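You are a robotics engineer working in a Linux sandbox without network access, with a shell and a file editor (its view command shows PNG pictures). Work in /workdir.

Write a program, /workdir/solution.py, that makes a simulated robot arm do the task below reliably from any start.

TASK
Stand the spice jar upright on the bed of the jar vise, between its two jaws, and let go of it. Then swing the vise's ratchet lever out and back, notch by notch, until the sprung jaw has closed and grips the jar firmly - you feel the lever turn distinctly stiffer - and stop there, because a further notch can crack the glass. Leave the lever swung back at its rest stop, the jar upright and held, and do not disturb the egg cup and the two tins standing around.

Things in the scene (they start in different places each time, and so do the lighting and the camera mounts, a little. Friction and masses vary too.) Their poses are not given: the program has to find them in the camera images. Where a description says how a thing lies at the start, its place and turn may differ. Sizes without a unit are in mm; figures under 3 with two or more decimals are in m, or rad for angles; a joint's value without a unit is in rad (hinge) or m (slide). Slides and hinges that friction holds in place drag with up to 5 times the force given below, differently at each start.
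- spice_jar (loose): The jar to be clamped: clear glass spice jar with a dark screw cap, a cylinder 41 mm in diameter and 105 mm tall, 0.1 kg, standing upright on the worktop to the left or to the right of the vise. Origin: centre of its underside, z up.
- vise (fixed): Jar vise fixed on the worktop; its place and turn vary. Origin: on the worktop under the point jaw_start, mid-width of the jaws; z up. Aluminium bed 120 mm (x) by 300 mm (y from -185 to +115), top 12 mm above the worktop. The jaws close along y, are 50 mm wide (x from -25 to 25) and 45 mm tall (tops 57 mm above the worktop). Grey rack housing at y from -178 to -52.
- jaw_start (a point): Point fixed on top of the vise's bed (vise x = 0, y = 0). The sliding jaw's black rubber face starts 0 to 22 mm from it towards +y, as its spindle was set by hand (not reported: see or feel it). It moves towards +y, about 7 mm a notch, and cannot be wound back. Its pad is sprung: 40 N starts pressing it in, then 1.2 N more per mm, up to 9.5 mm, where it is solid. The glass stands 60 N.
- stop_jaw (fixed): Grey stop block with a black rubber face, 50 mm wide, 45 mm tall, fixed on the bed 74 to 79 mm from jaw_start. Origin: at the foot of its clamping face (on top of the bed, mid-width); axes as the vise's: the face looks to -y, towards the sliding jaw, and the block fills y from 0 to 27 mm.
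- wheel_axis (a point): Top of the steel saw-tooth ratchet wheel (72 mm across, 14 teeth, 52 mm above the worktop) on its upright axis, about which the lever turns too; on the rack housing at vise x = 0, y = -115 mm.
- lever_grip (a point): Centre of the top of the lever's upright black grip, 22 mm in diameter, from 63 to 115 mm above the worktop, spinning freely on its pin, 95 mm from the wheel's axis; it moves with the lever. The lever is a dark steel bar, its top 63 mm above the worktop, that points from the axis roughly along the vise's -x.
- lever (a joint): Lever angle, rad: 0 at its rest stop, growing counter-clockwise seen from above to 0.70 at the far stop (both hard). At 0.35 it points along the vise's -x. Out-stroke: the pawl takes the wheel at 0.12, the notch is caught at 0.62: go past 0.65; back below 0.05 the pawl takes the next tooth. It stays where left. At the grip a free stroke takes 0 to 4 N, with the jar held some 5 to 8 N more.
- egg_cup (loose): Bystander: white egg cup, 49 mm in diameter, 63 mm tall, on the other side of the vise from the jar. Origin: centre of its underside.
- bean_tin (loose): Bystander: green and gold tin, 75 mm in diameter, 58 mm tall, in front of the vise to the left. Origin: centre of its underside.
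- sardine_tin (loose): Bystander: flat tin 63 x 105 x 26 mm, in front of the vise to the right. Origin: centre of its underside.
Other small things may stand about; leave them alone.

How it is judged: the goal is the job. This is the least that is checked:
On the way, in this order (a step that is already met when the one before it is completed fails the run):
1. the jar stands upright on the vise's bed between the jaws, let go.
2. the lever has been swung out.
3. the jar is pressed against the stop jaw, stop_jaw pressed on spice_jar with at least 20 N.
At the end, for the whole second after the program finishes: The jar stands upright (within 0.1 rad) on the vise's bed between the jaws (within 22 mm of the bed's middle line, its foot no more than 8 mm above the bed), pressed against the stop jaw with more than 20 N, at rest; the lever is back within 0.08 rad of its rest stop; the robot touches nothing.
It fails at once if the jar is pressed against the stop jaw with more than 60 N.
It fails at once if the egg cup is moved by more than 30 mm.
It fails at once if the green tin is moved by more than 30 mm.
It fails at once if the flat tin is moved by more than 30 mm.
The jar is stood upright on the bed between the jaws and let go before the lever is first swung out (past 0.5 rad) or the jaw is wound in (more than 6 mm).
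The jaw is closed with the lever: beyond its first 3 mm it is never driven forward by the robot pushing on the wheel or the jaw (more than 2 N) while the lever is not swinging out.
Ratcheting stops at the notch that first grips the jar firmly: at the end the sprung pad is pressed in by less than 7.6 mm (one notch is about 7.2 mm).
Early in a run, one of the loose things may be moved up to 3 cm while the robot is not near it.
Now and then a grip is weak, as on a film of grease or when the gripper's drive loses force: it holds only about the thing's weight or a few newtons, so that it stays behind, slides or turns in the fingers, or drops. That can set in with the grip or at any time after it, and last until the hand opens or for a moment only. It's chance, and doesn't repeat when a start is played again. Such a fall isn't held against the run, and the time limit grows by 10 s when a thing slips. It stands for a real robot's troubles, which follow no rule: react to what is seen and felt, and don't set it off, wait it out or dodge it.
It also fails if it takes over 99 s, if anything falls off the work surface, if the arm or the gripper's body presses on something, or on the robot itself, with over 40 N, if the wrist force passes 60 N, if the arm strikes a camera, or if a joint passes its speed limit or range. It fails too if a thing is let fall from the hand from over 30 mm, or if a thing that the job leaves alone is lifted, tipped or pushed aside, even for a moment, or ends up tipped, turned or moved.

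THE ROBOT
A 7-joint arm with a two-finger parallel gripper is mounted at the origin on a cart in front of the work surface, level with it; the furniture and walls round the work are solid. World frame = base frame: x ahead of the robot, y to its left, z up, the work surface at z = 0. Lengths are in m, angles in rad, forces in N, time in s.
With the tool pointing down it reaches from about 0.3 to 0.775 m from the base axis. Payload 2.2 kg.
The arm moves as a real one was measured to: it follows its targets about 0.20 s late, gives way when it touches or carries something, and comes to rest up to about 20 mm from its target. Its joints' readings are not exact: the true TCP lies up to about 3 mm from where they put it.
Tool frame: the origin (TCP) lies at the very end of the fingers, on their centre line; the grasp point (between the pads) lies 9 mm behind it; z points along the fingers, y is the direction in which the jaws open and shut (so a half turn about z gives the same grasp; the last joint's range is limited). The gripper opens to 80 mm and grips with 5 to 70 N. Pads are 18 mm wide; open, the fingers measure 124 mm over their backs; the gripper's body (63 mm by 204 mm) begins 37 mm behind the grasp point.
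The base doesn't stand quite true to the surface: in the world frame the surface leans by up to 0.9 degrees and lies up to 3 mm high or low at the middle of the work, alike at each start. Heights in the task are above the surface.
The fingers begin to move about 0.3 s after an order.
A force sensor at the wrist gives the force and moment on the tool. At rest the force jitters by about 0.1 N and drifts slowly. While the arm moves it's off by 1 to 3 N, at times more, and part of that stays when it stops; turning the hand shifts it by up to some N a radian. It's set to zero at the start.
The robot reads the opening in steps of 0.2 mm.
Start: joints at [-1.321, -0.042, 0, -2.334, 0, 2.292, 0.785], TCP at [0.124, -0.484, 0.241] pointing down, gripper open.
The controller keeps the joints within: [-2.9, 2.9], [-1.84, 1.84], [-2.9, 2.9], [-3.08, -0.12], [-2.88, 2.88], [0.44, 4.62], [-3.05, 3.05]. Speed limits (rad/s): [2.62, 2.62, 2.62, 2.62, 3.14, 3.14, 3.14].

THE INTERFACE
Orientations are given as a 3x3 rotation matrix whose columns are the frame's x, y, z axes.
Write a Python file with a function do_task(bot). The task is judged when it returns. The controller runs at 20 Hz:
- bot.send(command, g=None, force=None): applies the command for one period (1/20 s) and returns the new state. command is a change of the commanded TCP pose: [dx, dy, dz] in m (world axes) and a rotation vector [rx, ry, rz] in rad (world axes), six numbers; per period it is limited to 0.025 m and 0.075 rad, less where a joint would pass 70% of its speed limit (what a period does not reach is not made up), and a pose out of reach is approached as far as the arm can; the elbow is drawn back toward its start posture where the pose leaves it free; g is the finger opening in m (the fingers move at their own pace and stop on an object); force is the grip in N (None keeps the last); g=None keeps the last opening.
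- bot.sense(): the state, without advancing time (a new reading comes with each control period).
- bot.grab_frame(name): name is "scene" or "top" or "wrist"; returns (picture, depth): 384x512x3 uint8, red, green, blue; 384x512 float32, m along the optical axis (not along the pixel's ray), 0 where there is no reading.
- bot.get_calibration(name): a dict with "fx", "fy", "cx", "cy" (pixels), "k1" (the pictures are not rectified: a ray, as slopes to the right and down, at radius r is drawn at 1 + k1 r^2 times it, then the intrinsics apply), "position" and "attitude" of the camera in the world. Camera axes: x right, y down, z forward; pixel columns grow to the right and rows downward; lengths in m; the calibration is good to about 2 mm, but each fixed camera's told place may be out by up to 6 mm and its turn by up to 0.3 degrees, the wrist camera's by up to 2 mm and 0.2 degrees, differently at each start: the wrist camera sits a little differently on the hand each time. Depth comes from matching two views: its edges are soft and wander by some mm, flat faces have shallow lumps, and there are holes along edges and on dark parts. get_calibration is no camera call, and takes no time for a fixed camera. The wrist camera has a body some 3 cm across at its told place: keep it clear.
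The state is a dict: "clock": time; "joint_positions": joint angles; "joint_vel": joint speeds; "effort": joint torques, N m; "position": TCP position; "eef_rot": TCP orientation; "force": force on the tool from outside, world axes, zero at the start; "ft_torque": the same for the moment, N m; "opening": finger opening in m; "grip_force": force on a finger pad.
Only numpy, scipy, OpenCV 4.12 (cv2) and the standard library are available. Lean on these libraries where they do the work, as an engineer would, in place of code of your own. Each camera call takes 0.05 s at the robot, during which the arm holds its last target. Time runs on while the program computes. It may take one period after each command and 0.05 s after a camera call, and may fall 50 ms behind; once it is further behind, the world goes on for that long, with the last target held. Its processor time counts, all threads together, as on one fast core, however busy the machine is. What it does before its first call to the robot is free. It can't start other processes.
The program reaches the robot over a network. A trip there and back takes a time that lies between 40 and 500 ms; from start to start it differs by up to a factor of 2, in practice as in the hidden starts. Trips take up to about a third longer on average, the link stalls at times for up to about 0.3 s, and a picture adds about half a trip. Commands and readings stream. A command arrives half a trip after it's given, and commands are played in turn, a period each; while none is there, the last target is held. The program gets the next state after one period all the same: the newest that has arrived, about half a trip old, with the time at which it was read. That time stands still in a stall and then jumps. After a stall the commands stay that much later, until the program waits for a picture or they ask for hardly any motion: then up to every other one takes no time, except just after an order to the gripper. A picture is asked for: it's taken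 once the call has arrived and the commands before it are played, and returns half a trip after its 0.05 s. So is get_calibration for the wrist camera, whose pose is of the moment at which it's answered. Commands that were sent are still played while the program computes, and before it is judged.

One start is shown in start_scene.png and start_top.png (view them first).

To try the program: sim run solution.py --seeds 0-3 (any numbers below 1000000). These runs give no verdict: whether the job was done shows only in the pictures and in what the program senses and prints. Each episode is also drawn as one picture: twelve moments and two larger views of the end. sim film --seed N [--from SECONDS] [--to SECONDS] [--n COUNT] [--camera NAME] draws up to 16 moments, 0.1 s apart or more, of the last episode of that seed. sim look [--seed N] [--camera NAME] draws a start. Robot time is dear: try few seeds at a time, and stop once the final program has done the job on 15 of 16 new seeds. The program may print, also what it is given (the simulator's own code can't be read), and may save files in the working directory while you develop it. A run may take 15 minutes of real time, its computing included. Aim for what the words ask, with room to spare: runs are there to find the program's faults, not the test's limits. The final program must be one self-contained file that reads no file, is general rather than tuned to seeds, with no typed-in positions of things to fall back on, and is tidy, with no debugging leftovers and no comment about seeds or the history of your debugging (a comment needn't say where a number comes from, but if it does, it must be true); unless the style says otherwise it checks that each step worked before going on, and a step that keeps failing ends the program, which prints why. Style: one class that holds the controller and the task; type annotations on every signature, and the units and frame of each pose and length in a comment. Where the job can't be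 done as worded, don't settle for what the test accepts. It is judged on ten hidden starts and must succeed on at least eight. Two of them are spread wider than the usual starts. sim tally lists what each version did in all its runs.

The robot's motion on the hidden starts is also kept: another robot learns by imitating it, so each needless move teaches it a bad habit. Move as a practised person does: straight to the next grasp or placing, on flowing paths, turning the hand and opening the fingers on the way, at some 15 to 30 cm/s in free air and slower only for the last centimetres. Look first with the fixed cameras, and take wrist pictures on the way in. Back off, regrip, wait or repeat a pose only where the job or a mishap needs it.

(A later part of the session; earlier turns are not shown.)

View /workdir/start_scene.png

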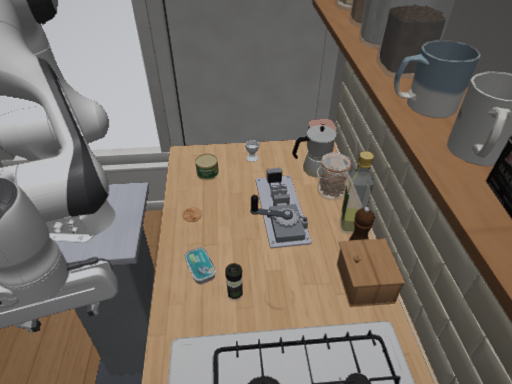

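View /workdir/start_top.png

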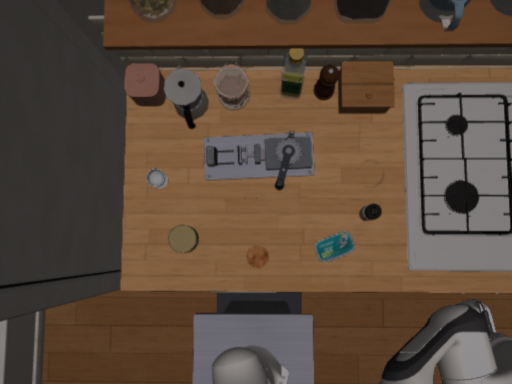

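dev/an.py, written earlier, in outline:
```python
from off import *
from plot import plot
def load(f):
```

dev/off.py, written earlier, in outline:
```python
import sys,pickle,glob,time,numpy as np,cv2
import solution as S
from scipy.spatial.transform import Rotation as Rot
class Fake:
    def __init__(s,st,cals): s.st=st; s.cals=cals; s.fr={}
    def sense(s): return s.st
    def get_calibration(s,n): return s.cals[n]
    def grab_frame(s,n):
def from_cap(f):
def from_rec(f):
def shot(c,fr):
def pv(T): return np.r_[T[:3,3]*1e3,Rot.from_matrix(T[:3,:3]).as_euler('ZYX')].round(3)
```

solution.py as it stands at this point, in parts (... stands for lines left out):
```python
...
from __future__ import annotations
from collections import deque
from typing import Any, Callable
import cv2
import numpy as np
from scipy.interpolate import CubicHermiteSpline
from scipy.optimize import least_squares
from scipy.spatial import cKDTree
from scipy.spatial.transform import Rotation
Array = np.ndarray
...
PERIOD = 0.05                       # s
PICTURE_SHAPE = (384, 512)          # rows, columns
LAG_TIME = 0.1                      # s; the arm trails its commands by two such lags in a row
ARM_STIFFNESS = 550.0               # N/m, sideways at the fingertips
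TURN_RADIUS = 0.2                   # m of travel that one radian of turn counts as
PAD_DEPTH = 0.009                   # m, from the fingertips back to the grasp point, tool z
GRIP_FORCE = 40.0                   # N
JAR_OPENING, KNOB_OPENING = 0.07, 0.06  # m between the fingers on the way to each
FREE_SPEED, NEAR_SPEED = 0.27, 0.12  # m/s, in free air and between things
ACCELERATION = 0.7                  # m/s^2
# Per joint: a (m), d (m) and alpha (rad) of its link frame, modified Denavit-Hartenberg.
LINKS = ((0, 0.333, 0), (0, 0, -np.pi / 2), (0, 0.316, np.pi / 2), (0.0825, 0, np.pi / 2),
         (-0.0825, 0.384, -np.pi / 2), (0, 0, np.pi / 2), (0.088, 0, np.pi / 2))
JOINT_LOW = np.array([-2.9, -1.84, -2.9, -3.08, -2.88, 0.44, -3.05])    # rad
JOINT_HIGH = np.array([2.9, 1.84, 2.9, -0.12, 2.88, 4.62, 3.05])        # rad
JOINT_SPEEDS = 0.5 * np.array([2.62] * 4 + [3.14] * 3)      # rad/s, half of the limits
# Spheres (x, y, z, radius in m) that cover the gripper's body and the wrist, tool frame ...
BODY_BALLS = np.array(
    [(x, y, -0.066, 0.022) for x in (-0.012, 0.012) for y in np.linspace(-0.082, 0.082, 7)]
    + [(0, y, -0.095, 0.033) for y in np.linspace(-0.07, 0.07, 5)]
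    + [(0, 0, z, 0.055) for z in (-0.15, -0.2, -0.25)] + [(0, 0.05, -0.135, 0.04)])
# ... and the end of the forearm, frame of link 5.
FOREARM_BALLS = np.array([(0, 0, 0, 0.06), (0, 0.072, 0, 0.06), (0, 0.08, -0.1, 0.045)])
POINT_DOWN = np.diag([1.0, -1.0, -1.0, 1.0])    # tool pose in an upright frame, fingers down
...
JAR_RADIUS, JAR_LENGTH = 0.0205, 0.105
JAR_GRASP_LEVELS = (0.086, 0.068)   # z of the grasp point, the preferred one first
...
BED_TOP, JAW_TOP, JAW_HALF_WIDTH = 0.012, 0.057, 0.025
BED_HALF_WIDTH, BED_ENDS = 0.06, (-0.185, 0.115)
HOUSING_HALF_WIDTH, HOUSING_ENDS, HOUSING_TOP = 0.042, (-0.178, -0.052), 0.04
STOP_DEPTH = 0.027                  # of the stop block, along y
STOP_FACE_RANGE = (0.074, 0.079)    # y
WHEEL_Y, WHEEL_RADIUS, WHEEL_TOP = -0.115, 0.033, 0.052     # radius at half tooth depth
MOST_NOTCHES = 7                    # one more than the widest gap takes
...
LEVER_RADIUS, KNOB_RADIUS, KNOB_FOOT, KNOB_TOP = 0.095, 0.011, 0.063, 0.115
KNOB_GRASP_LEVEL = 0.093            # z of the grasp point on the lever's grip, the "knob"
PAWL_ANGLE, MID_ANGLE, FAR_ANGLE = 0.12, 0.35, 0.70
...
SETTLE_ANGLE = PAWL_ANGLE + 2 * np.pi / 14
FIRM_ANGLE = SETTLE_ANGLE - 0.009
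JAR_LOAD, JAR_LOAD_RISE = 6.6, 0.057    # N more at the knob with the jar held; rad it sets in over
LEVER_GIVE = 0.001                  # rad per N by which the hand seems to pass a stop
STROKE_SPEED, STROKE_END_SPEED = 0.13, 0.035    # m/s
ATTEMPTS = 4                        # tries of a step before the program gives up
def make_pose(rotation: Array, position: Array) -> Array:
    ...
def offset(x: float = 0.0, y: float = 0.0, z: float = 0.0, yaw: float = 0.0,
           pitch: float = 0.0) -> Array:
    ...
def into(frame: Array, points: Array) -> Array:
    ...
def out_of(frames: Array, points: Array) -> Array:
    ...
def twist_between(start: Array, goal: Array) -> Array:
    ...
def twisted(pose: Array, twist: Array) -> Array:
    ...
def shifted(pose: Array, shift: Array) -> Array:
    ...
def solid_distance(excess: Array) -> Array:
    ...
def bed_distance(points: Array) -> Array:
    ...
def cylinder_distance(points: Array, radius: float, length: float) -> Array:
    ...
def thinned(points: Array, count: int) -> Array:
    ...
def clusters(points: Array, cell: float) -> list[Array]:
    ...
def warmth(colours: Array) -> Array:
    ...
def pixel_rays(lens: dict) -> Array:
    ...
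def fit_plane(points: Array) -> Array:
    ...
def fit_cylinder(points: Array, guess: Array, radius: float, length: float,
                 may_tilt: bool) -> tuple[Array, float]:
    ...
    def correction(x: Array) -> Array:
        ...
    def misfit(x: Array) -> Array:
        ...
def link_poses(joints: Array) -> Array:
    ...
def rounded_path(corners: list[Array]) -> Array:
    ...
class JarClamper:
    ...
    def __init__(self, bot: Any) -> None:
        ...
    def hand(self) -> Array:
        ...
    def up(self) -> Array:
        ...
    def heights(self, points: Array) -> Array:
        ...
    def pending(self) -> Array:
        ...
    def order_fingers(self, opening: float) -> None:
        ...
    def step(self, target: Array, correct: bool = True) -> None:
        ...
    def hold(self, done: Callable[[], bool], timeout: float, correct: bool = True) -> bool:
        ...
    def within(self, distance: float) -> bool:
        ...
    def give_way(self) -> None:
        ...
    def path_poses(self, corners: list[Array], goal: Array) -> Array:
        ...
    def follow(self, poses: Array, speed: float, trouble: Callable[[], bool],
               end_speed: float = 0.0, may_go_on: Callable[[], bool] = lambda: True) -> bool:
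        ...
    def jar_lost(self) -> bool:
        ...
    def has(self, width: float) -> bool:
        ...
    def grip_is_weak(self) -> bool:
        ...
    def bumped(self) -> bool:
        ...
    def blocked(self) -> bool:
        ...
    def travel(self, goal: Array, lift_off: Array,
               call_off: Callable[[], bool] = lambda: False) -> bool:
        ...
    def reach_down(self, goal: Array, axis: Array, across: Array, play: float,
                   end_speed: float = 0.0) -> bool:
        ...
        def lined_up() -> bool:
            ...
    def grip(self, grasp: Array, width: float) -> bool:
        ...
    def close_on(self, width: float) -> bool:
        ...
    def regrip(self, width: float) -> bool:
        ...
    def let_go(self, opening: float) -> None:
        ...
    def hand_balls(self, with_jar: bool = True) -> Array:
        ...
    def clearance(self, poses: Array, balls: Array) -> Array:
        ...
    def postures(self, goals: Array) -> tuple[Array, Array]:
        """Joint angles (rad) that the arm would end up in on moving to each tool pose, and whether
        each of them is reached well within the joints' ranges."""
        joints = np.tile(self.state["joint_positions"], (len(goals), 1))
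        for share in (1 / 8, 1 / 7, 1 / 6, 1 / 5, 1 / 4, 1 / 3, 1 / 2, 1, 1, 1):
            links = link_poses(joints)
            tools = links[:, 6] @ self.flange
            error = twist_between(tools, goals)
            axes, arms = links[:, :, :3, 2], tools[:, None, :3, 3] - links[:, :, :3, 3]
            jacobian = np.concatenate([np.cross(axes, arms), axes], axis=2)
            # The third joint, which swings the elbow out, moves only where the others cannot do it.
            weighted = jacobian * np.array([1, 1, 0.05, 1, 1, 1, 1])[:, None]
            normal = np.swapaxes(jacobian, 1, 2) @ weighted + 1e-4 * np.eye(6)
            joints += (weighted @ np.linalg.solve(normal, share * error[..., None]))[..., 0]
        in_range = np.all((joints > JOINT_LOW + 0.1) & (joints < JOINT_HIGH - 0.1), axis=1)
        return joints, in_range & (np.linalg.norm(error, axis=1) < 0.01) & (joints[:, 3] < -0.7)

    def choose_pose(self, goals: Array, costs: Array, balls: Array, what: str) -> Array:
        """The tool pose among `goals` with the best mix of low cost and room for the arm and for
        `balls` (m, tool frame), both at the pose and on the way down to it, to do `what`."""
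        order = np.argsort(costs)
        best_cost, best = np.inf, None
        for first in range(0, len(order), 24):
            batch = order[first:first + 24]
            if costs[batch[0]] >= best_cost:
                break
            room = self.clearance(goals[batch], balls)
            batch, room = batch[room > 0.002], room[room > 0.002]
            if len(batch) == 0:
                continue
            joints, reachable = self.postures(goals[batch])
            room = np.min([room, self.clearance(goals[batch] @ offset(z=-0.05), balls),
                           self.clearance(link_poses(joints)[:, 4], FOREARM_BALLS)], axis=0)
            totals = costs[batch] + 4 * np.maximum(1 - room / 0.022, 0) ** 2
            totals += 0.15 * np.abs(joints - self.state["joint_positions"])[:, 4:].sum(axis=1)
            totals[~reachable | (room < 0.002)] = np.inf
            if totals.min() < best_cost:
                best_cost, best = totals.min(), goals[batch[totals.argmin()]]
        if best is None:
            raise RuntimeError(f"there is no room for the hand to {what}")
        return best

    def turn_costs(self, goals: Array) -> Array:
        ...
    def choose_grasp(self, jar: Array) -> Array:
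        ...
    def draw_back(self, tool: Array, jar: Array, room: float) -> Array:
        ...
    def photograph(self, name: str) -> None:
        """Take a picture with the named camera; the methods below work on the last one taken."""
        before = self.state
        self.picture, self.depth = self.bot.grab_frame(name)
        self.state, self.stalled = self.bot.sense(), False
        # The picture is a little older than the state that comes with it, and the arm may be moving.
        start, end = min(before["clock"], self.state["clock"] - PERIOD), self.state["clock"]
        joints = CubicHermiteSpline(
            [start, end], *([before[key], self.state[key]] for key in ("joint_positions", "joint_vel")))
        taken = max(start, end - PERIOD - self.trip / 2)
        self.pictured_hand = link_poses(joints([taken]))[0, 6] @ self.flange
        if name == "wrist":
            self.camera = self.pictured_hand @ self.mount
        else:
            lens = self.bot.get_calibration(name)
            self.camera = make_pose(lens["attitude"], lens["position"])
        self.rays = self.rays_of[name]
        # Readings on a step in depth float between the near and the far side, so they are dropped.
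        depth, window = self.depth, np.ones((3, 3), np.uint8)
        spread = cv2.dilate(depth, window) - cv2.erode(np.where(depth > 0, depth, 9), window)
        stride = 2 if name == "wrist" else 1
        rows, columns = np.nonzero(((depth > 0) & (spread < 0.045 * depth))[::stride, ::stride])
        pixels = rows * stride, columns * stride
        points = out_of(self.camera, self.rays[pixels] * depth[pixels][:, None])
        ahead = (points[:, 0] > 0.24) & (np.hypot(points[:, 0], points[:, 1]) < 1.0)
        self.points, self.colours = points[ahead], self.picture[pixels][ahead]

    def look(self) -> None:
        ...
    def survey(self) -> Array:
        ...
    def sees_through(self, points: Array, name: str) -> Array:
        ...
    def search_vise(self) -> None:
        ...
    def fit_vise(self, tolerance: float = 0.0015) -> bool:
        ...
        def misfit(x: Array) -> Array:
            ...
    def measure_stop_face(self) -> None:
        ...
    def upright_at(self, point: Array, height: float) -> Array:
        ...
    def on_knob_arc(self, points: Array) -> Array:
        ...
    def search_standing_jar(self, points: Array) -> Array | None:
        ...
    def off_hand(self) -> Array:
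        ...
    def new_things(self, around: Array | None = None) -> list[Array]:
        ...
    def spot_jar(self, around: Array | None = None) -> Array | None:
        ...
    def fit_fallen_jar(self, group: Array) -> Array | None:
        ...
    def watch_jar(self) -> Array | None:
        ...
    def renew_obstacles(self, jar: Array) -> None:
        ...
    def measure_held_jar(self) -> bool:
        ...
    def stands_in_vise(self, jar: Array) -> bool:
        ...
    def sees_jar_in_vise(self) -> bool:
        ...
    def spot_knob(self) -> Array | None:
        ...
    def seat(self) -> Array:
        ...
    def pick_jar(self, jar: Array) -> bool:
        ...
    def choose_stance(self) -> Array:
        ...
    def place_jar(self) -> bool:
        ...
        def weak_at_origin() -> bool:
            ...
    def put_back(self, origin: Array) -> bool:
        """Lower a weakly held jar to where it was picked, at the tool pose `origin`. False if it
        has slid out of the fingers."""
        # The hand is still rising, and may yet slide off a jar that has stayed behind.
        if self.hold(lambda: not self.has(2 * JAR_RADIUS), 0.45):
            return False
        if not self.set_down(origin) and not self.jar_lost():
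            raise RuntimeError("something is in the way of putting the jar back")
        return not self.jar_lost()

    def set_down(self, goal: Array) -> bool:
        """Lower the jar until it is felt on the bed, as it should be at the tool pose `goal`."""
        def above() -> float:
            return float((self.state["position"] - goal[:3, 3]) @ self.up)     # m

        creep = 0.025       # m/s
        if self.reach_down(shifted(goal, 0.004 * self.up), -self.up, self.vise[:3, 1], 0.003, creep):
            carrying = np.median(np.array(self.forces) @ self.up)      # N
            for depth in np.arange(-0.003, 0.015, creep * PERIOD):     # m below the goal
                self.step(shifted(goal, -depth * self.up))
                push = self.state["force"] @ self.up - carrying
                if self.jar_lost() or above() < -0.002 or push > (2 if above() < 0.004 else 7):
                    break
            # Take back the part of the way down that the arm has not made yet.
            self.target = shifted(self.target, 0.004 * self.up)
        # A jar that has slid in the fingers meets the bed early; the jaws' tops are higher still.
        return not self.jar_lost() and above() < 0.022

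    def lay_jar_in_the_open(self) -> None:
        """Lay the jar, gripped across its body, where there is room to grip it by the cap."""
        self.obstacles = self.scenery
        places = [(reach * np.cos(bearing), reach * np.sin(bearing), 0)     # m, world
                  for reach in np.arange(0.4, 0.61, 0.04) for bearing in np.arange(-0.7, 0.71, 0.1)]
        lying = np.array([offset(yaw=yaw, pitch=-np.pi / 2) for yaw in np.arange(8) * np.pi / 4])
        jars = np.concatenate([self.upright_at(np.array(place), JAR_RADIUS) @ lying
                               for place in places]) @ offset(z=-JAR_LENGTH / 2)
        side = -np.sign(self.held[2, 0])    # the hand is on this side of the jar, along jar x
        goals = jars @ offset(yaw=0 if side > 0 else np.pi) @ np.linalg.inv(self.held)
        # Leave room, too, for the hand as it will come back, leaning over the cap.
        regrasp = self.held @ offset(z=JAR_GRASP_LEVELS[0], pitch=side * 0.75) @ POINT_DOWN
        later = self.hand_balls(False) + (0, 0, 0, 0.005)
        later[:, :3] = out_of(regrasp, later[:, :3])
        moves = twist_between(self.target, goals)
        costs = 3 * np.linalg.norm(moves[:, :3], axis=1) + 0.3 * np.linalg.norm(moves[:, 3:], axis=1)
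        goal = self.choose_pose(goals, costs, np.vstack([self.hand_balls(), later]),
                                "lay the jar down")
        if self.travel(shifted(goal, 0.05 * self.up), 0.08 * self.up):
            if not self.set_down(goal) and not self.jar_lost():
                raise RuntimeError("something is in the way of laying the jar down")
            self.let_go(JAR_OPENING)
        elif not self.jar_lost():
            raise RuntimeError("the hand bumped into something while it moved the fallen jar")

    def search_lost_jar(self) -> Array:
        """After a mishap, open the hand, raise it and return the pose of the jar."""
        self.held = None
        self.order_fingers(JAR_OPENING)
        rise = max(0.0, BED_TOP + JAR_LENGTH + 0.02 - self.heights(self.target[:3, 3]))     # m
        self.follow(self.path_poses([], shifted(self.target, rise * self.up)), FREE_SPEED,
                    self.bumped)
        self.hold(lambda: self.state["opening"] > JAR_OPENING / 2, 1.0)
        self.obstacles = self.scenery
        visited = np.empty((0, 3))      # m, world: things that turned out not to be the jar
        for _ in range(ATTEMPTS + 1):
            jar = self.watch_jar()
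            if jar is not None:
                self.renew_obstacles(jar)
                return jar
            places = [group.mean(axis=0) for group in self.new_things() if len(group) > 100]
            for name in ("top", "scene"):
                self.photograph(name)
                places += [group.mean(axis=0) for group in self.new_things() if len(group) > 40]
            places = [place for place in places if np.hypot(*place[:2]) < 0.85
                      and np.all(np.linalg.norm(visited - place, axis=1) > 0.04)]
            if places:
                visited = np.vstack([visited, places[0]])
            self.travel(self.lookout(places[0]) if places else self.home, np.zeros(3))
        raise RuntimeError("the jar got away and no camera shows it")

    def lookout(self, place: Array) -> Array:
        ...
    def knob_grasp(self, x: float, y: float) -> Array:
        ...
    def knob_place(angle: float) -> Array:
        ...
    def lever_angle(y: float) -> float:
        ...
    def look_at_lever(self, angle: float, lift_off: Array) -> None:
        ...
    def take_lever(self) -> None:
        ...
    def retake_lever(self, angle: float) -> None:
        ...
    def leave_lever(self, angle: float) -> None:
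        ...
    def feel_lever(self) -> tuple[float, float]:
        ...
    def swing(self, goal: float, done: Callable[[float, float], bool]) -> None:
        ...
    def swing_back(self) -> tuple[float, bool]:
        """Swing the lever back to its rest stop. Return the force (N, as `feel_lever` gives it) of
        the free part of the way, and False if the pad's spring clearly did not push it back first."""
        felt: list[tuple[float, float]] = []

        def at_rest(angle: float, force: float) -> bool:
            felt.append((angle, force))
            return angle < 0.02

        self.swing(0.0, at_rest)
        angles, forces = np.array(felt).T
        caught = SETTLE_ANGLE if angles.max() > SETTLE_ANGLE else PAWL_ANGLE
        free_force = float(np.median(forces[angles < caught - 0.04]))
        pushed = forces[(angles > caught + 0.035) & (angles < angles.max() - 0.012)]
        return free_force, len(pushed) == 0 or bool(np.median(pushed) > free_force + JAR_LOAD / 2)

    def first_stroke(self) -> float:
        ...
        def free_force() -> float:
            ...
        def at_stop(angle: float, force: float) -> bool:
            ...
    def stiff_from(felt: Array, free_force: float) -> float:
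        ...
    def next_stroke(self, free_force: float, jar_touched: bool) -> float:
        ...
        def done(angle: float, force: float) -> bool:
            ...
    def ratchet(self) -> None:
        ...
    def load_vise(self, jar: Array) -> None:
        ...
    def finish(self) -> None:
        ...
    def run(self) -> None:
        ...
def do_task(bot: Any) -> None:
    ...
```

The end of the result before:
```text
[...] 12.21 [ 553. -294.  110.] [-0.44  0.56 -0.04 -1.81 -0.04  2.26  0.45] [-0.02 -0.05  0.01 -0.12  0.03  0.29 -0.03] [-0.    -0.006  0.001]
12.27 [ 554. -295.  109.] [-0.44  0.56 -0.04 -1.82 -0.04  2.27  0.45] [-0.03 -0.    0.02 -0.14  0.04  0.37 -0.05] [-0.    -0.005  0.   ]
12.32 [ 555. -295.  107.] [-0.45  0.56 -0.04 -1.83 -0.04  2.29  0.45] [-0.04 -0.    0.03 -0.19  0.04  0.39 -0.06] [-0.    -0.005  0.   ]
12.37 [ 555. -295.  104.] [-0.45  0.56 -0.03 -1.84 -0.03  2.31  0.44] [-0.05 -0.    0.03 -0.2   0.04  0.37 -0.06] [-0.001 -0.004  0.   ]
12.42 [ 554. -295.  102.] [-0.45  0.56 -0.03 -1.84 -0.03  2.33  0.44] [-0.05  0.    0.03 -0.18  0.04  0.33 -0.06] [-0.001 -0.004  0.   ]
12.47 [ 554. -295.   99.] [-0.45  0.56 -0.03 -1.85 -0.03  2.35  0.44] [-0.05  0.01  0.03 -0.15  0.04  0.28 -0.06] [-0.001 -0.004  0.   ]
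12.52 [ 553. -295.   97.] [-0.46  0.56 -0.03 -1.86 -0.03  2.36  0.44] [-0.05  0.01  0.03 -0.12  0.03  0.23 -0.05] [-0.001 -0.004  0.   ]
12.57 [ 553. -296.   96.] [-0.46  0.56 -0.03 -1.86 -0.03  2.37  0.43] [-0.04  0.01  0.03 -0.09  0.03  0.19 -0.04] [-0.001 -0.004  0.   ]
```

```bash
cd /workdir && ls -t data/run_*.pkl | wc -l && cat > dev/t9.py <<'E'
from an import *
import os
fs=sorted(glob.glob('data/run_*.pkl'),key=os.path.getmtime)[-40:]
for f in fs:
    o,g=load(f)
    if len(o['log'])<50: continue
    qd=g('joint_vel'); p=g('position'); t=g('clock')
    T=np.array([x[0][:3,3] for x in o['extra']['targets']])
    # cross-track error: distance to the recent target polyline
    e=[]
    for i in range(len(p)):
        seg=T[max(0,i-25):i+1]
        if len(seg)<2: e.append(0); continue
        a,b=seg[:-1],seg[1:]; d=b-a; u=np.clip(((p[i]-a)*d).sum(1)/((d*d).sum(1)+1e-12),0,1)
        e.append(np.linalg.norm(a+d*u[:,None]-p[i],axis=1).min())
    e=np.array(e); i=e.argmax()
    print(f[9:],np.abs(qd).max(0).round(2),'xtrack %.0f at %.1f'%(e[i]*1e3,t[i]),qd[i].round(1))
E
python3 dev/t9.py
```

```text
30
214765658.pkl [0.45 0.49 0.27 0.62 0.31 0.42 0.54] xtrack 12 at 5.9 [ 0.2 -0.4  0.2 -0.6  0.  -0.  -0.3]
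214773733.pkl [0.46 0.8  0.26 1.32 0.63 1.33 0.81] xtrack 25 at 12.2 [-0.2 -0.8 -0.1 -1.3 -0.   1.3 -0.6]
214961622.pkl [0.46 0.8  0.26 1.32 0.63 1.34 0.81] xtrack 25 at 12.7 [-0.2 -0.8 -0.1 -1.3 -0.   1.3 -0.6]
215144330.pkl [0.49 0.54 0.27 0.89 0.24 0.85 1.01] xtrack 16 at 11.8 [-0.3 -0.5 -0.1 -0.9 -0.1  0.9 -0.8]
215146210.pkl [0.38 0.52 0.27 0.68 0.18 0.41 0.5 ] xtrack 12 at 11.8 [-0.2 -0.5 -0.1 -0.7  0.1  0.  -0.4]
215151965.pkl [0.46 0.61 0.35 1.06 0.52 1.04 0.81] xtrack 18 at 11.8 [-0.  -0.6 -0.  -0.9 -0.4  0.9 -0.8]
215152783.pkl [0.37 0.49 0.26 0.62 0.16 0.32 0.49] xtrack 14 at 6.5 [ 0.4 -0.3  0.  -0.5 -0.  -0.   0.4]
215200091.pkl [0.4  0.48 0.26 0.51 0.18 0.46 0.54] xtrack 12 at 10.3 [-0.3 -0.4 -0.2 -0.5  0.1 -0.  -0.5]
215200089.pkl [0.46 0.54 0.3  0.53 0.6  0.41 1.33] xtrack 12 at 10.3 [-0.3 -0.4 -0.2 -0.5  0.1 -0.  -0.5]
215285718.pkl [0.38 0.51 0.27 0.67 0.18 0.49 0.53] xtrack 15 at 9.2 [-0.3  0.5 -0.1  0.4  0.1  0.  -0.4]
215308338.pkl [0.4  0.48 0.26 0.62 0.18 0.46 0.96] xtrack 9 at 2.1 [ 0.4  0.3  0.1  0.3 -0.2  0.1  0.4]
215324463.pkl [0.49 0.69 0.42 0.8  0.6  0.47 1.32] xtrack 14 at 13.2 [-0.4 -0.2 -0.3 -0.2 -0.2 -0.1 -0.2]
215560437.pkl [0.35 0.75 0.25 0.91 0.16 0.45 0.56] xtrack 13 at 5.9 [ 0.3 -0.3  0.1 -0.3  0.  -0.   0.4]
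215608997.pkl [0.84 0.81 0.83 1.36 2.19 1.61 2.15] xtrack 45 at 12.2 [ 0.8  0.4 -0.8  0.   0.8 -0.5 -0.7]
215641681.pkl [0.47 0.48 0.27 0.47 0.43 1.13 0.91] xtrack 10 at 1.6 [ 0.3 -0.4  0.3 -0.5  0.1  0.   0.4]
215707850.pkl [0.5  0.9  0.53 0.58 2.21 0.9  2.19] xtrack 23 at 25.5 [ 0.1  0.1 -0.1  0.1  0.3 -0.  -0.2]
215922326.pkl [0.37 0.47 0.26 0.6  0.17 0.42 0.52] xtrack 14 at 10.1 [-0.2 -0.5 -0.2 -0.6  0.1 -0.  -0.5]
215924611.pkl [0.41 0.54 0.25 0.74 0.26 0.5  0.59] xtrack 12 at 2.9 [ 0.3  0.3  0.1  0.1 -0.1  0.1  0.2]
215925207.pkl [0.48 0.55 0.27 0.52 0.42 0.44 0.58] xtrack 15 at 11.0 [-0.3 -0.4 -0.2 -0.5  0.  -0.  -0.5]
215944260.pkl [0.37 0.45 0.26 0.52 0.16 0.41 0.5 ] xtrack 15 at 10.6 [ 0.3 -0.3  0.1 -0.4  0.   0.   0.4]
215962144.pkl [0.41 0.5  0.23 0.64 0.16 0.46 0.63] xtrack 13 at 6.8 [ 0.4  0.3  0.   0.3 -0.1 -0.   0.4]
215969088.pkl [0.42 0.49 0.25 0.71 0.19 0.41 0.83] xtrack 12 at 7.3 [ 0.4  0.3  0.   0.4 -0.1 -0.1  0.6]
215991024.pkl [0.36 0.48 0.26 0.67 0.16 0.32 0.57] xtrack 17 at 11.6 [ 0.3 -0.4  0.1 -0.7 -0.   0.2  0.4]
216003986.pkl [0.35 0.47 0.25 0.59 0.15 0.34 0.52] xtrack 15 at 10.7 [-0.3 -0.4 -0.2 -0.5  0.1 -0.  -0.5]
216134230.pkl [0.37 0.47 0.26 0.59 0.17 0.45 0.52] xtrack 13 at 12.1 [-0.2 -0.5 -0.2 -0.6  0.1 -0.  -0.5]
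216154895.pkl [0.49 0.53 0.26 0.63 0.24 0.27 0.44] xtrack 13 at 5.3 [ 0.2  0.  -0.1 -0.1 -0.   0.   0.1]
216241326.pkl [1.68 0.7  1.74 0.66 2.16 1.32 1.74] xtrack 16 at 18.1 [ 0.  -0.6  0.  -0.   0.1 -0.5 -0.1]
216334297.pkl [0.5  0.54 0.27 0.64 0.4  0.47 1.07] xtrack 15 at 15.3 [-0.3 -0.4 -0.1 -0.6 -0.1  0.5 -0.8]
216399340.pkl [0.37 0.87 0.26 1.36 0.21 1.29 0.54] xtrack 89 at 11.4 [-0.2 -0.7  0.1 -1.2  0.2  0.9 -0.1]
216464738.pkl [0.35 0.47 0.25 0.6  0.15 0.39 0.52] xtrack 16 at 9.8 [ 0.3 -0.4  0.1 -0.6 -0.  -0.   0.4]
```

```bash
cd /workdir && cp solution.py dev/sol_before_elbow.py && cat > /tmp/e.py <<'E'
s=open('solution.py').read()
def rep(a,b):
    global s
    assert s.count(a)==1,(s.count(a),a); s=s.replace(a,b)
rep("""JOINT_SPEEDS = 0.5 * np.array([2.62] * 4 + [3.14] * 3)      # rad/s, half of the limits
""","""JOINT_SPEEDS = np.array([1.1, 0.8, 1.1, 0.85, 1.5, 1.0, 1.5])           # rad/s, for close tracking
ELBOW_STRAIGHT = -0.47              # rad, the fourth joint with the arm stretched out
""")
rep("""        return joints, in_range & (np.linalg.norm(error, axis=1) < 0.01) & (joints[:, 3] < -0.7)
""","""        return joints, in_range & (np.linalg.norm(error, axis=1) < 0.01)
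""")
rep("""            joints, reachable = self.postures(goals[batch])
            room = np.min([room, self.clearance(goals[batch] @ offset(z=-0.05), balls),
                           self.clearance(link_poses(joints)[:, 4], FOREARM_BALLS)], axis=0)
            totals = costs[batch] + 4 * np.maximum(1 - room / 0.022, 0) ** 2
            totals += 0.15 * np.abs(joints - self.state["joint_positions"])[:, 4:].sum(axis=1)
            totals[~reachable | (room < 0.002)] = np.inf
""","""            above = goals[batch] @ offset(z=-0.05)
            joints, reached = (values.reshape(2, len(batch), -1)
                               for values in self.postures(np.concatenate([goals[batch], above])))
            room = np.min([room, self.clearance(above, balls),
                           self.clearance(link_poses(joints[0])[:, 4], FOREARM_BALLS)], axis=0)
            # A nearly stretched arm follows badly: its elbow has to race for every small move.
            bend = ELBOW_STRAIGHT - joints[..., 3].max(axis=0)      # rad
            totals = costs[batch] + 4 * np.maximum(1 - room / 0.022, 0) ** 2
            totals += 4 * np.maximum(1 - bend / 0.8, 0) ** 2
            totals += 0.15 * np.abs(joints[0] - self.state["joint_positions"])[:, 4:].sum(axis=1)
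            totals[~reached.all(axis=(0, 2)) | (bend < 0.4) | (room < 0.002)] = np.inf
""")
rep("""        self.hold(lambda: self.state["opening"] > JAR_OPENING / 2, 1.0)
""","""        # Fingers that are still opening could not be told from the things in the picture.
        self.hold(lambda: self.has(JAR_OPENING), 1.5)
""")
rep("if self.hold(lambda: not self.has(2 * JAR_RADIUS), 0.45):","if self.hold(lambda: not self.has(2 * JAR_RADIUS), 0.4 + self.trip):")
open('solution.py','w').write(s)
E
python3 /tmp/e.py && awk 'length>100{print FILENAME":"FNR": "$0}' solution.py; cat dev/t3.py dev/t5.py
```

```text
solution.py:133:     """Signed distance (m) to a cylinder (sizes in m) standing on the origin of the points' frame."""
solution.py:376:         hurry = np.max(np.abs(np.diff(self.postures(poses[probes])[0], axis=0)) / JOINT_SPEEDS, axis=1)
solution.py:380:         speeds = np.sqrt(np.min(limits ** 2 + 2 * ACCELERATION * np.abs(run[:, None] - run), axis=1))
solution.py:405:         """Whether the wrist force has jumped in the last half second, more than turning explains."""
solution.py:489:         """Open the fingers towards `opening` (m) and wait until they are clear of what they held."""
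solution.py:509:         """Per pose, the room (m) round spheres (m) that are fixed in the frame it is the pose of."""
solution.py:601:         # The picture is a little older than the state that comes with it, and the arm may be moving.
solution.py:604:             [start, end], *([before[key], self.state[key]] for key in ("joint_positions", "joint_vel")))
solution.py:638:         """Find the worktop, the vise and the obstacles with the fixed cameras; return the jar's pose."""
solution.py:649:         self.wood_warmth = np.median(warmth(self.colours[np.abs(self.heights(self.points)) < 0.003]))
solution.py:684:         cell, half = 0.005, 40      # m per cell of the height map; cells from template centre to rim
solution.py:696:              (np.abs(x) < JAW_HALF_WIDTH) & (y > self.stop_face) & (y < self.stop_face + STOP_DEPTH),
solution.py:784:         fingers = (np.abs(x) < 0.018) & (np.abs(y) > self.state["opening"] / 2 - 0.005) & (z < 0.008)
solution.py:799:         """Pose of the jar, standing or fallen, among the `new_things` in a wrist picture, or None."""
solution.py:1006:         if self.reach_down(shifted(goal, 0.004 * self.up), -self.up, self.vise[:3, 1], 0.003, creep):
solution.py:1033:         costs = 3 * np.linalg.norm(moves[:, :3], axis=1) + 0.3 * np.linalg.norm(moves[:, 3:], axis=1)
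solution.py:1185:         the free part of the way, and False if the pad's spring clearly did not push it back first."""
from ov import *
from v import hcol
b,o=from_rec(sys.argv[1]); c=S.JarClamper(b); j=c.survey(); F=o['frames']; ims=[]
for i,fr in enumerate(F):
    if i<3: continue
    shot(c,fr); G=c.new_things(); r=c.spot_jar() if fr['name']=='wrist' else None
    print(i,fr['name'],round(fr['after']['clock'],1),pv(c.surface),[(len(g),g.mean(0).round(3)) for g in G[:4]],None if r is None else pv(r))
    if str(i) in sys.argv[2:]:
        im=overlay(c,r); L=b.cals['wrist']
        d=hcol(c.heights(S.out_of(c.camera,(c.rays*c.depth[...,None]).reshape(-1,3))).reshape(384,512),c.depth>0,-0.01,0.08); d=cv2.resize(d,None,fx=2,fy=2,interpolation=0)
        for k,g in enumerate(G):
            q=S.into(c.camera,g); u=(q[:,:2]/q[:,2:]*L['fx']+[L['cx'],L['cy']])*2
            for x in u[::3]: cv2.circle(d,tuple(map(int,x)),1,[(255,255,255),(255,0,255),(0,0,0)][k%3],-1)
        ims.append(np.hstack([im,d]))
cv2.imwrite('data/w.png',np.vstack(ims))
from off import *
for f,i in(('data/run_215324463.pkl',12),('data/run_215308338.pkl',11)):
    b,o=from_rec(f); c=S.JarClamper(b); j=timed(c.survey); c.opening=0.07; timed(c.choose_grasp,j); shot(c,o['frames'][i]); c.target=c.hand; j=c.spot_jar(); timed(c.renew_obstacles,j)
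    g=timed(c.choose_grasp,j); print(pv(j),pv(g),c.postures(g[None]),c.clearance(g[None],c.hand_balls()),pv(np.linalg.inv(g)@j))
    foot,axis=S.into(g,j[:3,3]),j[:3,2]@g[:3,:3]; c.held=S.offset(foot[0],0,foot[2],pitch=np.arctan2(-axis[0],-axis[2]))@S.POINT_DOWN; c.target=g; print(c.held)
    if c.held[2,2]>-0.4:
        def tr(goal,l): print(pv(goal),goal[:3,2],'jar',pv(goal@c.held),(goal@c.held)[:3,2]); return False
        c.travel=tr; c.jar_lost=lambda:True; timed(c.lay_jar_in_the_open)
    else: st=c.choose_stance(); print(pv(c.seat()@st@np.linalg.inv(c.held)))
```

```bash
cd /workdir && cat > /tmp/e2.py <<'E'
s=open('solution.py').read()
def rep(a,b):
    global s
    assert s.count(a)==1,(s.count(a),a); s=s.replace(a,b)
rep('"""Signed distance (m) to a cylinder (sizes in m) standing on the origin of the points\' frame."""','"""Signed distance (m) to a cylinder (sizes in m) standing at the points\' origin."""')
rep("""        hurry = np.max(np.abs(np.diff(self.postures(poses[probes])[0], axis=0)) / JOINT_SPEEDS, axis=1)
        allowed = np.clip(np.diff(run[probes]) / (hurry + 1e-9), 0.05, speed)
""","""        turns = np.abs(np.diff(self.postures(poses[probes])[0], axis=0))    # rad, per joint
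        needed = np.max(turns / JOINT_SPEEDS, axis=1)                       # s
        allowed = np.clip(np.diff(run[probes]) / (needed + 1e-9), 0.04, speed)
""")
rep("""        speeds = np.sqrt(np.min(limits ** 2 + 2 * ACCELERATION * np.abs(run[:, None] - run), axis=1))
""","""        apart = np.abs(run[:, None] - run)      # m along the path
        speeds = np.sqrt(np.min(limits ** 2 + 2 * ACCELERATION * apart, axis=1))
""")
rep("Whether the wrist force has jumped in the last half second, more than turning explains.","Whether the wrist force jumped in the last half second, more than turning explains.")
rep("Open the fingers towards `opening` (m) and wait until they are clear of what they held.","Open the fingers towards `opening` (m); wait until they are clear of what they held.")
rep("Per pose, the room (m) round spheres (m) that are fixed in the frame it is the pose of.","Per pose of a frame, the room (m) round the spheres (m) that are fixed in that frame.")
rep("# The picture is a little older than the state that comes with it, and the arm may be moving.","# The picture is a little older than the state that comes with it, and the arm may move.")
rep("""        joints = CubicHermiteSpline(
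            [start, end], *([before[key], self.state[key]] for key in ("joint_positions", "joint_vel")))
""","""        angles, rates = ([before[key], self.state[key]] for key in ("joint_positions", "joint_vel"))
        joints = CubicHermiteSpline([start, end], angles, rates)
""")
rep("Find the worktop, the vise and the obstacles with the fixed cameras; return the jar's pose.","Find worktop, vise and obstacles with the fixed cameras; return the jar's pose.")
rep("""        self.wood_warmth = np.median(warmth(self.colours[np.abs(self.heights(self.points)) < 0.003]))
""","""        on_worktop = np.abs(self.heights(self.points)) < 0.003
        self.wood_warmth = np.median(warmth(self.colours[on_worktop]))
""")
rep("cell, half = 0.005, 40      # m per cell of the height map; cells from template centre to rim","cell, half = 0.005, 40      # m per cell of the height map; the template's reach in cells")
rep("""             (np.abs(x) < JAW_HALF_WIDTH) & (y > self.stop_face) & (y < self.stop_face + STOP_DEPTH),
""","""             (np.abs(x) < JAW_HALF_WIDTH) & (y > self.stop_face)
             & (y < self.stop_face + STOP_DEPTH),
""")
rep("""        fingers = (np.abs(x) < 0.018) & (np.abs(y) > self.state["opening"] / 2 - 0.005) & (z < 0.008)
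""","""        gap = self.state["opening"] / 2 - 0.005     # m, tool y
        fingers = (np.abs(x) < 0.018) & (np.abs(y) > gap) & (z < 0.008)
""")
rep("Pose of the jar, standing or fallen, among the `new_things` in a wrist picture, or None.","Pose of the jar, standing or fallen, among a wrist picture's `new_things`, or None.")
rep("""        creep = 0.025       # m/s
        if self.reach_down(shifted(goal, 0.004 * self.up), -self.up, self.vise[:3, 1], 0.003, creep):
""","""        just_over, creep = shifted(goal, 0.004 * self.up), 0.025       # tool pose; m/s
        if self.reach_down(just_over, -self.up, self.vise[:3, 1], 0.003, creep):
""")
rep("""        moves = twist_between(self.target, goals)
        costs = 3 * np.linalg.norm(moves[:, :3], axis=1) + 0.3 * np.linalg.norm(moves[:, 3:], axis=1)
""","""        ways, turns = np.linalg.norm(twist_between(self.target, goals).reshape(-1, 2, 3), axis=2).T
        costs = 3 * ways + 0.3 * turns
""")
rep("""Swing the lever back to its rest stop. Return the force (N, as `feel_lever` gives it) of
        the free part of the way, and False if the pad's spring clearly did not push it back first.""","""Swing the lever back to its rest stop. Return the force (N, as `feel_lever` gives it)
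        of the free part of the way, and False if the pad's spring clearly did not push it back
        at first.""")
open('solution.py','w').write(s)
E
python3 /tmp/e2.py && awk 'length>100{print FILENAME":"FNR": "$0}' solution.py
cat > dev/t10.py <<'E'
from off import *
import os, sol_before_elbow as O
for f in sorted(glob.glob('data/run_*.pkl'),key=os.path.getmtime)[-22:]:
    r=[]
    for M in (O,S):
        b,o=from_rec(f); c=M.JarClamper(b); j=c.survey(); c.opening=0.07
        t=time.process_time(); g=c.choose_grasp(j); dt=time.process_time()-t
        r.append((g,dt,c.postures(g[None])[0][0,3]))
    print(f[9:],pv(j)[:2],'same' if np.allclose(r[0][0],r[1][0]) else (pv(r[0][0]),pv(r[1][0])),'%.0f %.0f ms q4 %.2f'%(r[0][1]*1e3,r[1][1]*1e3,r[1][2]))
for x,y in((0.68,-0.33),(0.7,-0.38),(0.4,-0.36),(0.66,0.28)):
    j2=c.upright_at(np.array([x,y,0]),0)
    try: g=c.choose_grasp(j2); print(x,y,pv(g),c.postures(g[None])[0][0].round(2))
    except RuntimeError as e: print(x,y,e)
E
python3 dev/t10.py; python3 dev/t5.py
```

```text
215200089.pkl [438.235 147.227] same 194 194 ms q4 -2.51
215285718.pkl [ 596.503 -212.234] same 158 145 ms q4 -1.87
215308338.pkl [ 511.686 -318.72 ] same 92 64 ms q4 -2.01
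215324463.pkl [442.719 147.635] same 157 191 ms q4 -2.50
215560437.pkl [ 511.86  -318.482] same 79 77 ms q4 -2.01
215608997.pkl [439.892 147.279] same 190 177 ms q4 -2.51
215641681.pkl [469.237 306.539] same 367 367 ms q4 -2.15
215707850.pkl [485.498 228.811] same 188 177 ms q4 -2.25
215922326.pkl [ 546.5   -253.226] same 129 131 ms q4 -2.00
215924611.pkl [ 406.456 -202.278] same 113 81 ms q4 -2.54
215925207.pkl [497.053 187.566] same 160 192 ms q4 -2.27
215944260.pkl [ 572.962 -263.833] same 94 97 ms q4 -1.89
215962144.pkl [ 441.362 -364.117] same 111 112 ms q4 -2.12
215969088.pkl [ 462.113 -257.376] same 97 112 ms q4 -2.28
215991024.pkl [ 623.563 -246.099] same 125 144 ms q4 -1.70
216003986.pkl [ 583.759 -308.652] same 127 123 ms q4 -1.75
216134230.pkl [ 549.595 -249.493] same 174 144 ms q4 -2.00
216154895.pkl [547.56  290.287] same 314 322 ms q4 -1.91
216241326.pkl [439.892 147.279] same 143 156 ms q4 -2.51
216334297.pkl [548.791 287.631] same 263 273 ms q4 -1.91
216399340.pkl [ 574.579 -264.673] same 97 96 ms q4 -1.88
216464738.pkl [ 584.971 -307.382] same 145 115 ms q4 -1.75
0.68 -0.33 there is no room for the hand to grip the jar
0.7 -0.38 [ 702.108 -379.295   74.104    0.723   -0.141   -3.13 ] [-0.55  1.15  0.06 -0.89  0.1   2.07 -0.51]
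0.4 -0.36 [ 401.159 -360.192   78.243   -0.061    0.015   -3.14 ] [-0.76  0.39  0.03 -2.25 -0.04  2.62  0.15]
0.66 0.28 [661.121 279.811  75.487  -0.846   0.012   3.132] [ 0.33  0.83  0.09 -1.46 -0.08  2.27  2.07]
   [survey 1250 ms]   [choose_grasp 177 ms]   [renew_obstacles 25 ms]   [choose_grasp 26 ms][379.017  13.102  24.162   0.201  -1.551   2.713] [393.451   9.682  14.89   -0.228   0.018   3.133] (array([[-0.0418,  0.3258,  0.0417, -2.6873, -0.1171,  2.9921,  1.1267]]), array([ True])) [0.0219] [-15.      0.     -9.      0.      1.571   0.   ]
[[ 0.     0.     1.    -0.015]
 [ 0.    -1.     0.     0.   ]
 [ 1.     0.    -0.    -0.009]
 [ 0.     0.     0.     1.   ]]
[ 486.338 -225.599   65.305   -2.473   -0.011    3.142] [-0.0088 -0.0069 -0.9999] jar [ 498.184 -216.237   74.138   -2.478    1.56    -0.006] [-0.7845 -0.62    0.0111]
   [lay_jar_in_the_open 273 ms]   [survey 1356 ms]   [choose_grasp 80 ms]   [renew_obstacles 26 ms]   [choose_grasp 75 ms][ 631.344 -423.806   28.263    1.001   -1.516   -3.069] [ 659.339 -376.851   16.952    1.151   -0.235    2.877] (array([[-0.6886,  0.9881,  0.1753, -1.4345,  0.2596,  2.6241, -1.1544]]), array([ True])) [0.0112] [-50.155   0.    -24.515   0.737   1.175   0.697]
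[[-0.2955  0.      0.9553 -0.0502]
 [ 0.     -1.      0.      0.    ]
 [ 0.9553  0.      0.2955 -0.0245]
 [ 0.      0.      0.      1.    ]]
[ 432.734 -293.103   68.073   -0.05    -0.287    3.131] [ 0.2824 -0.0248 -0.959 ] jar [ 377.77  -290.1     77.372   -2.516    1.554   -2.464] [ 0.9985 -0.0529 -0.0127]
   [lay_jar_in_the_open 248 ms]
<sys>:0: UserWarning: Gimbal lock detected. Setting third angle to zero since it is not possible to uniquely determine all angles.
```

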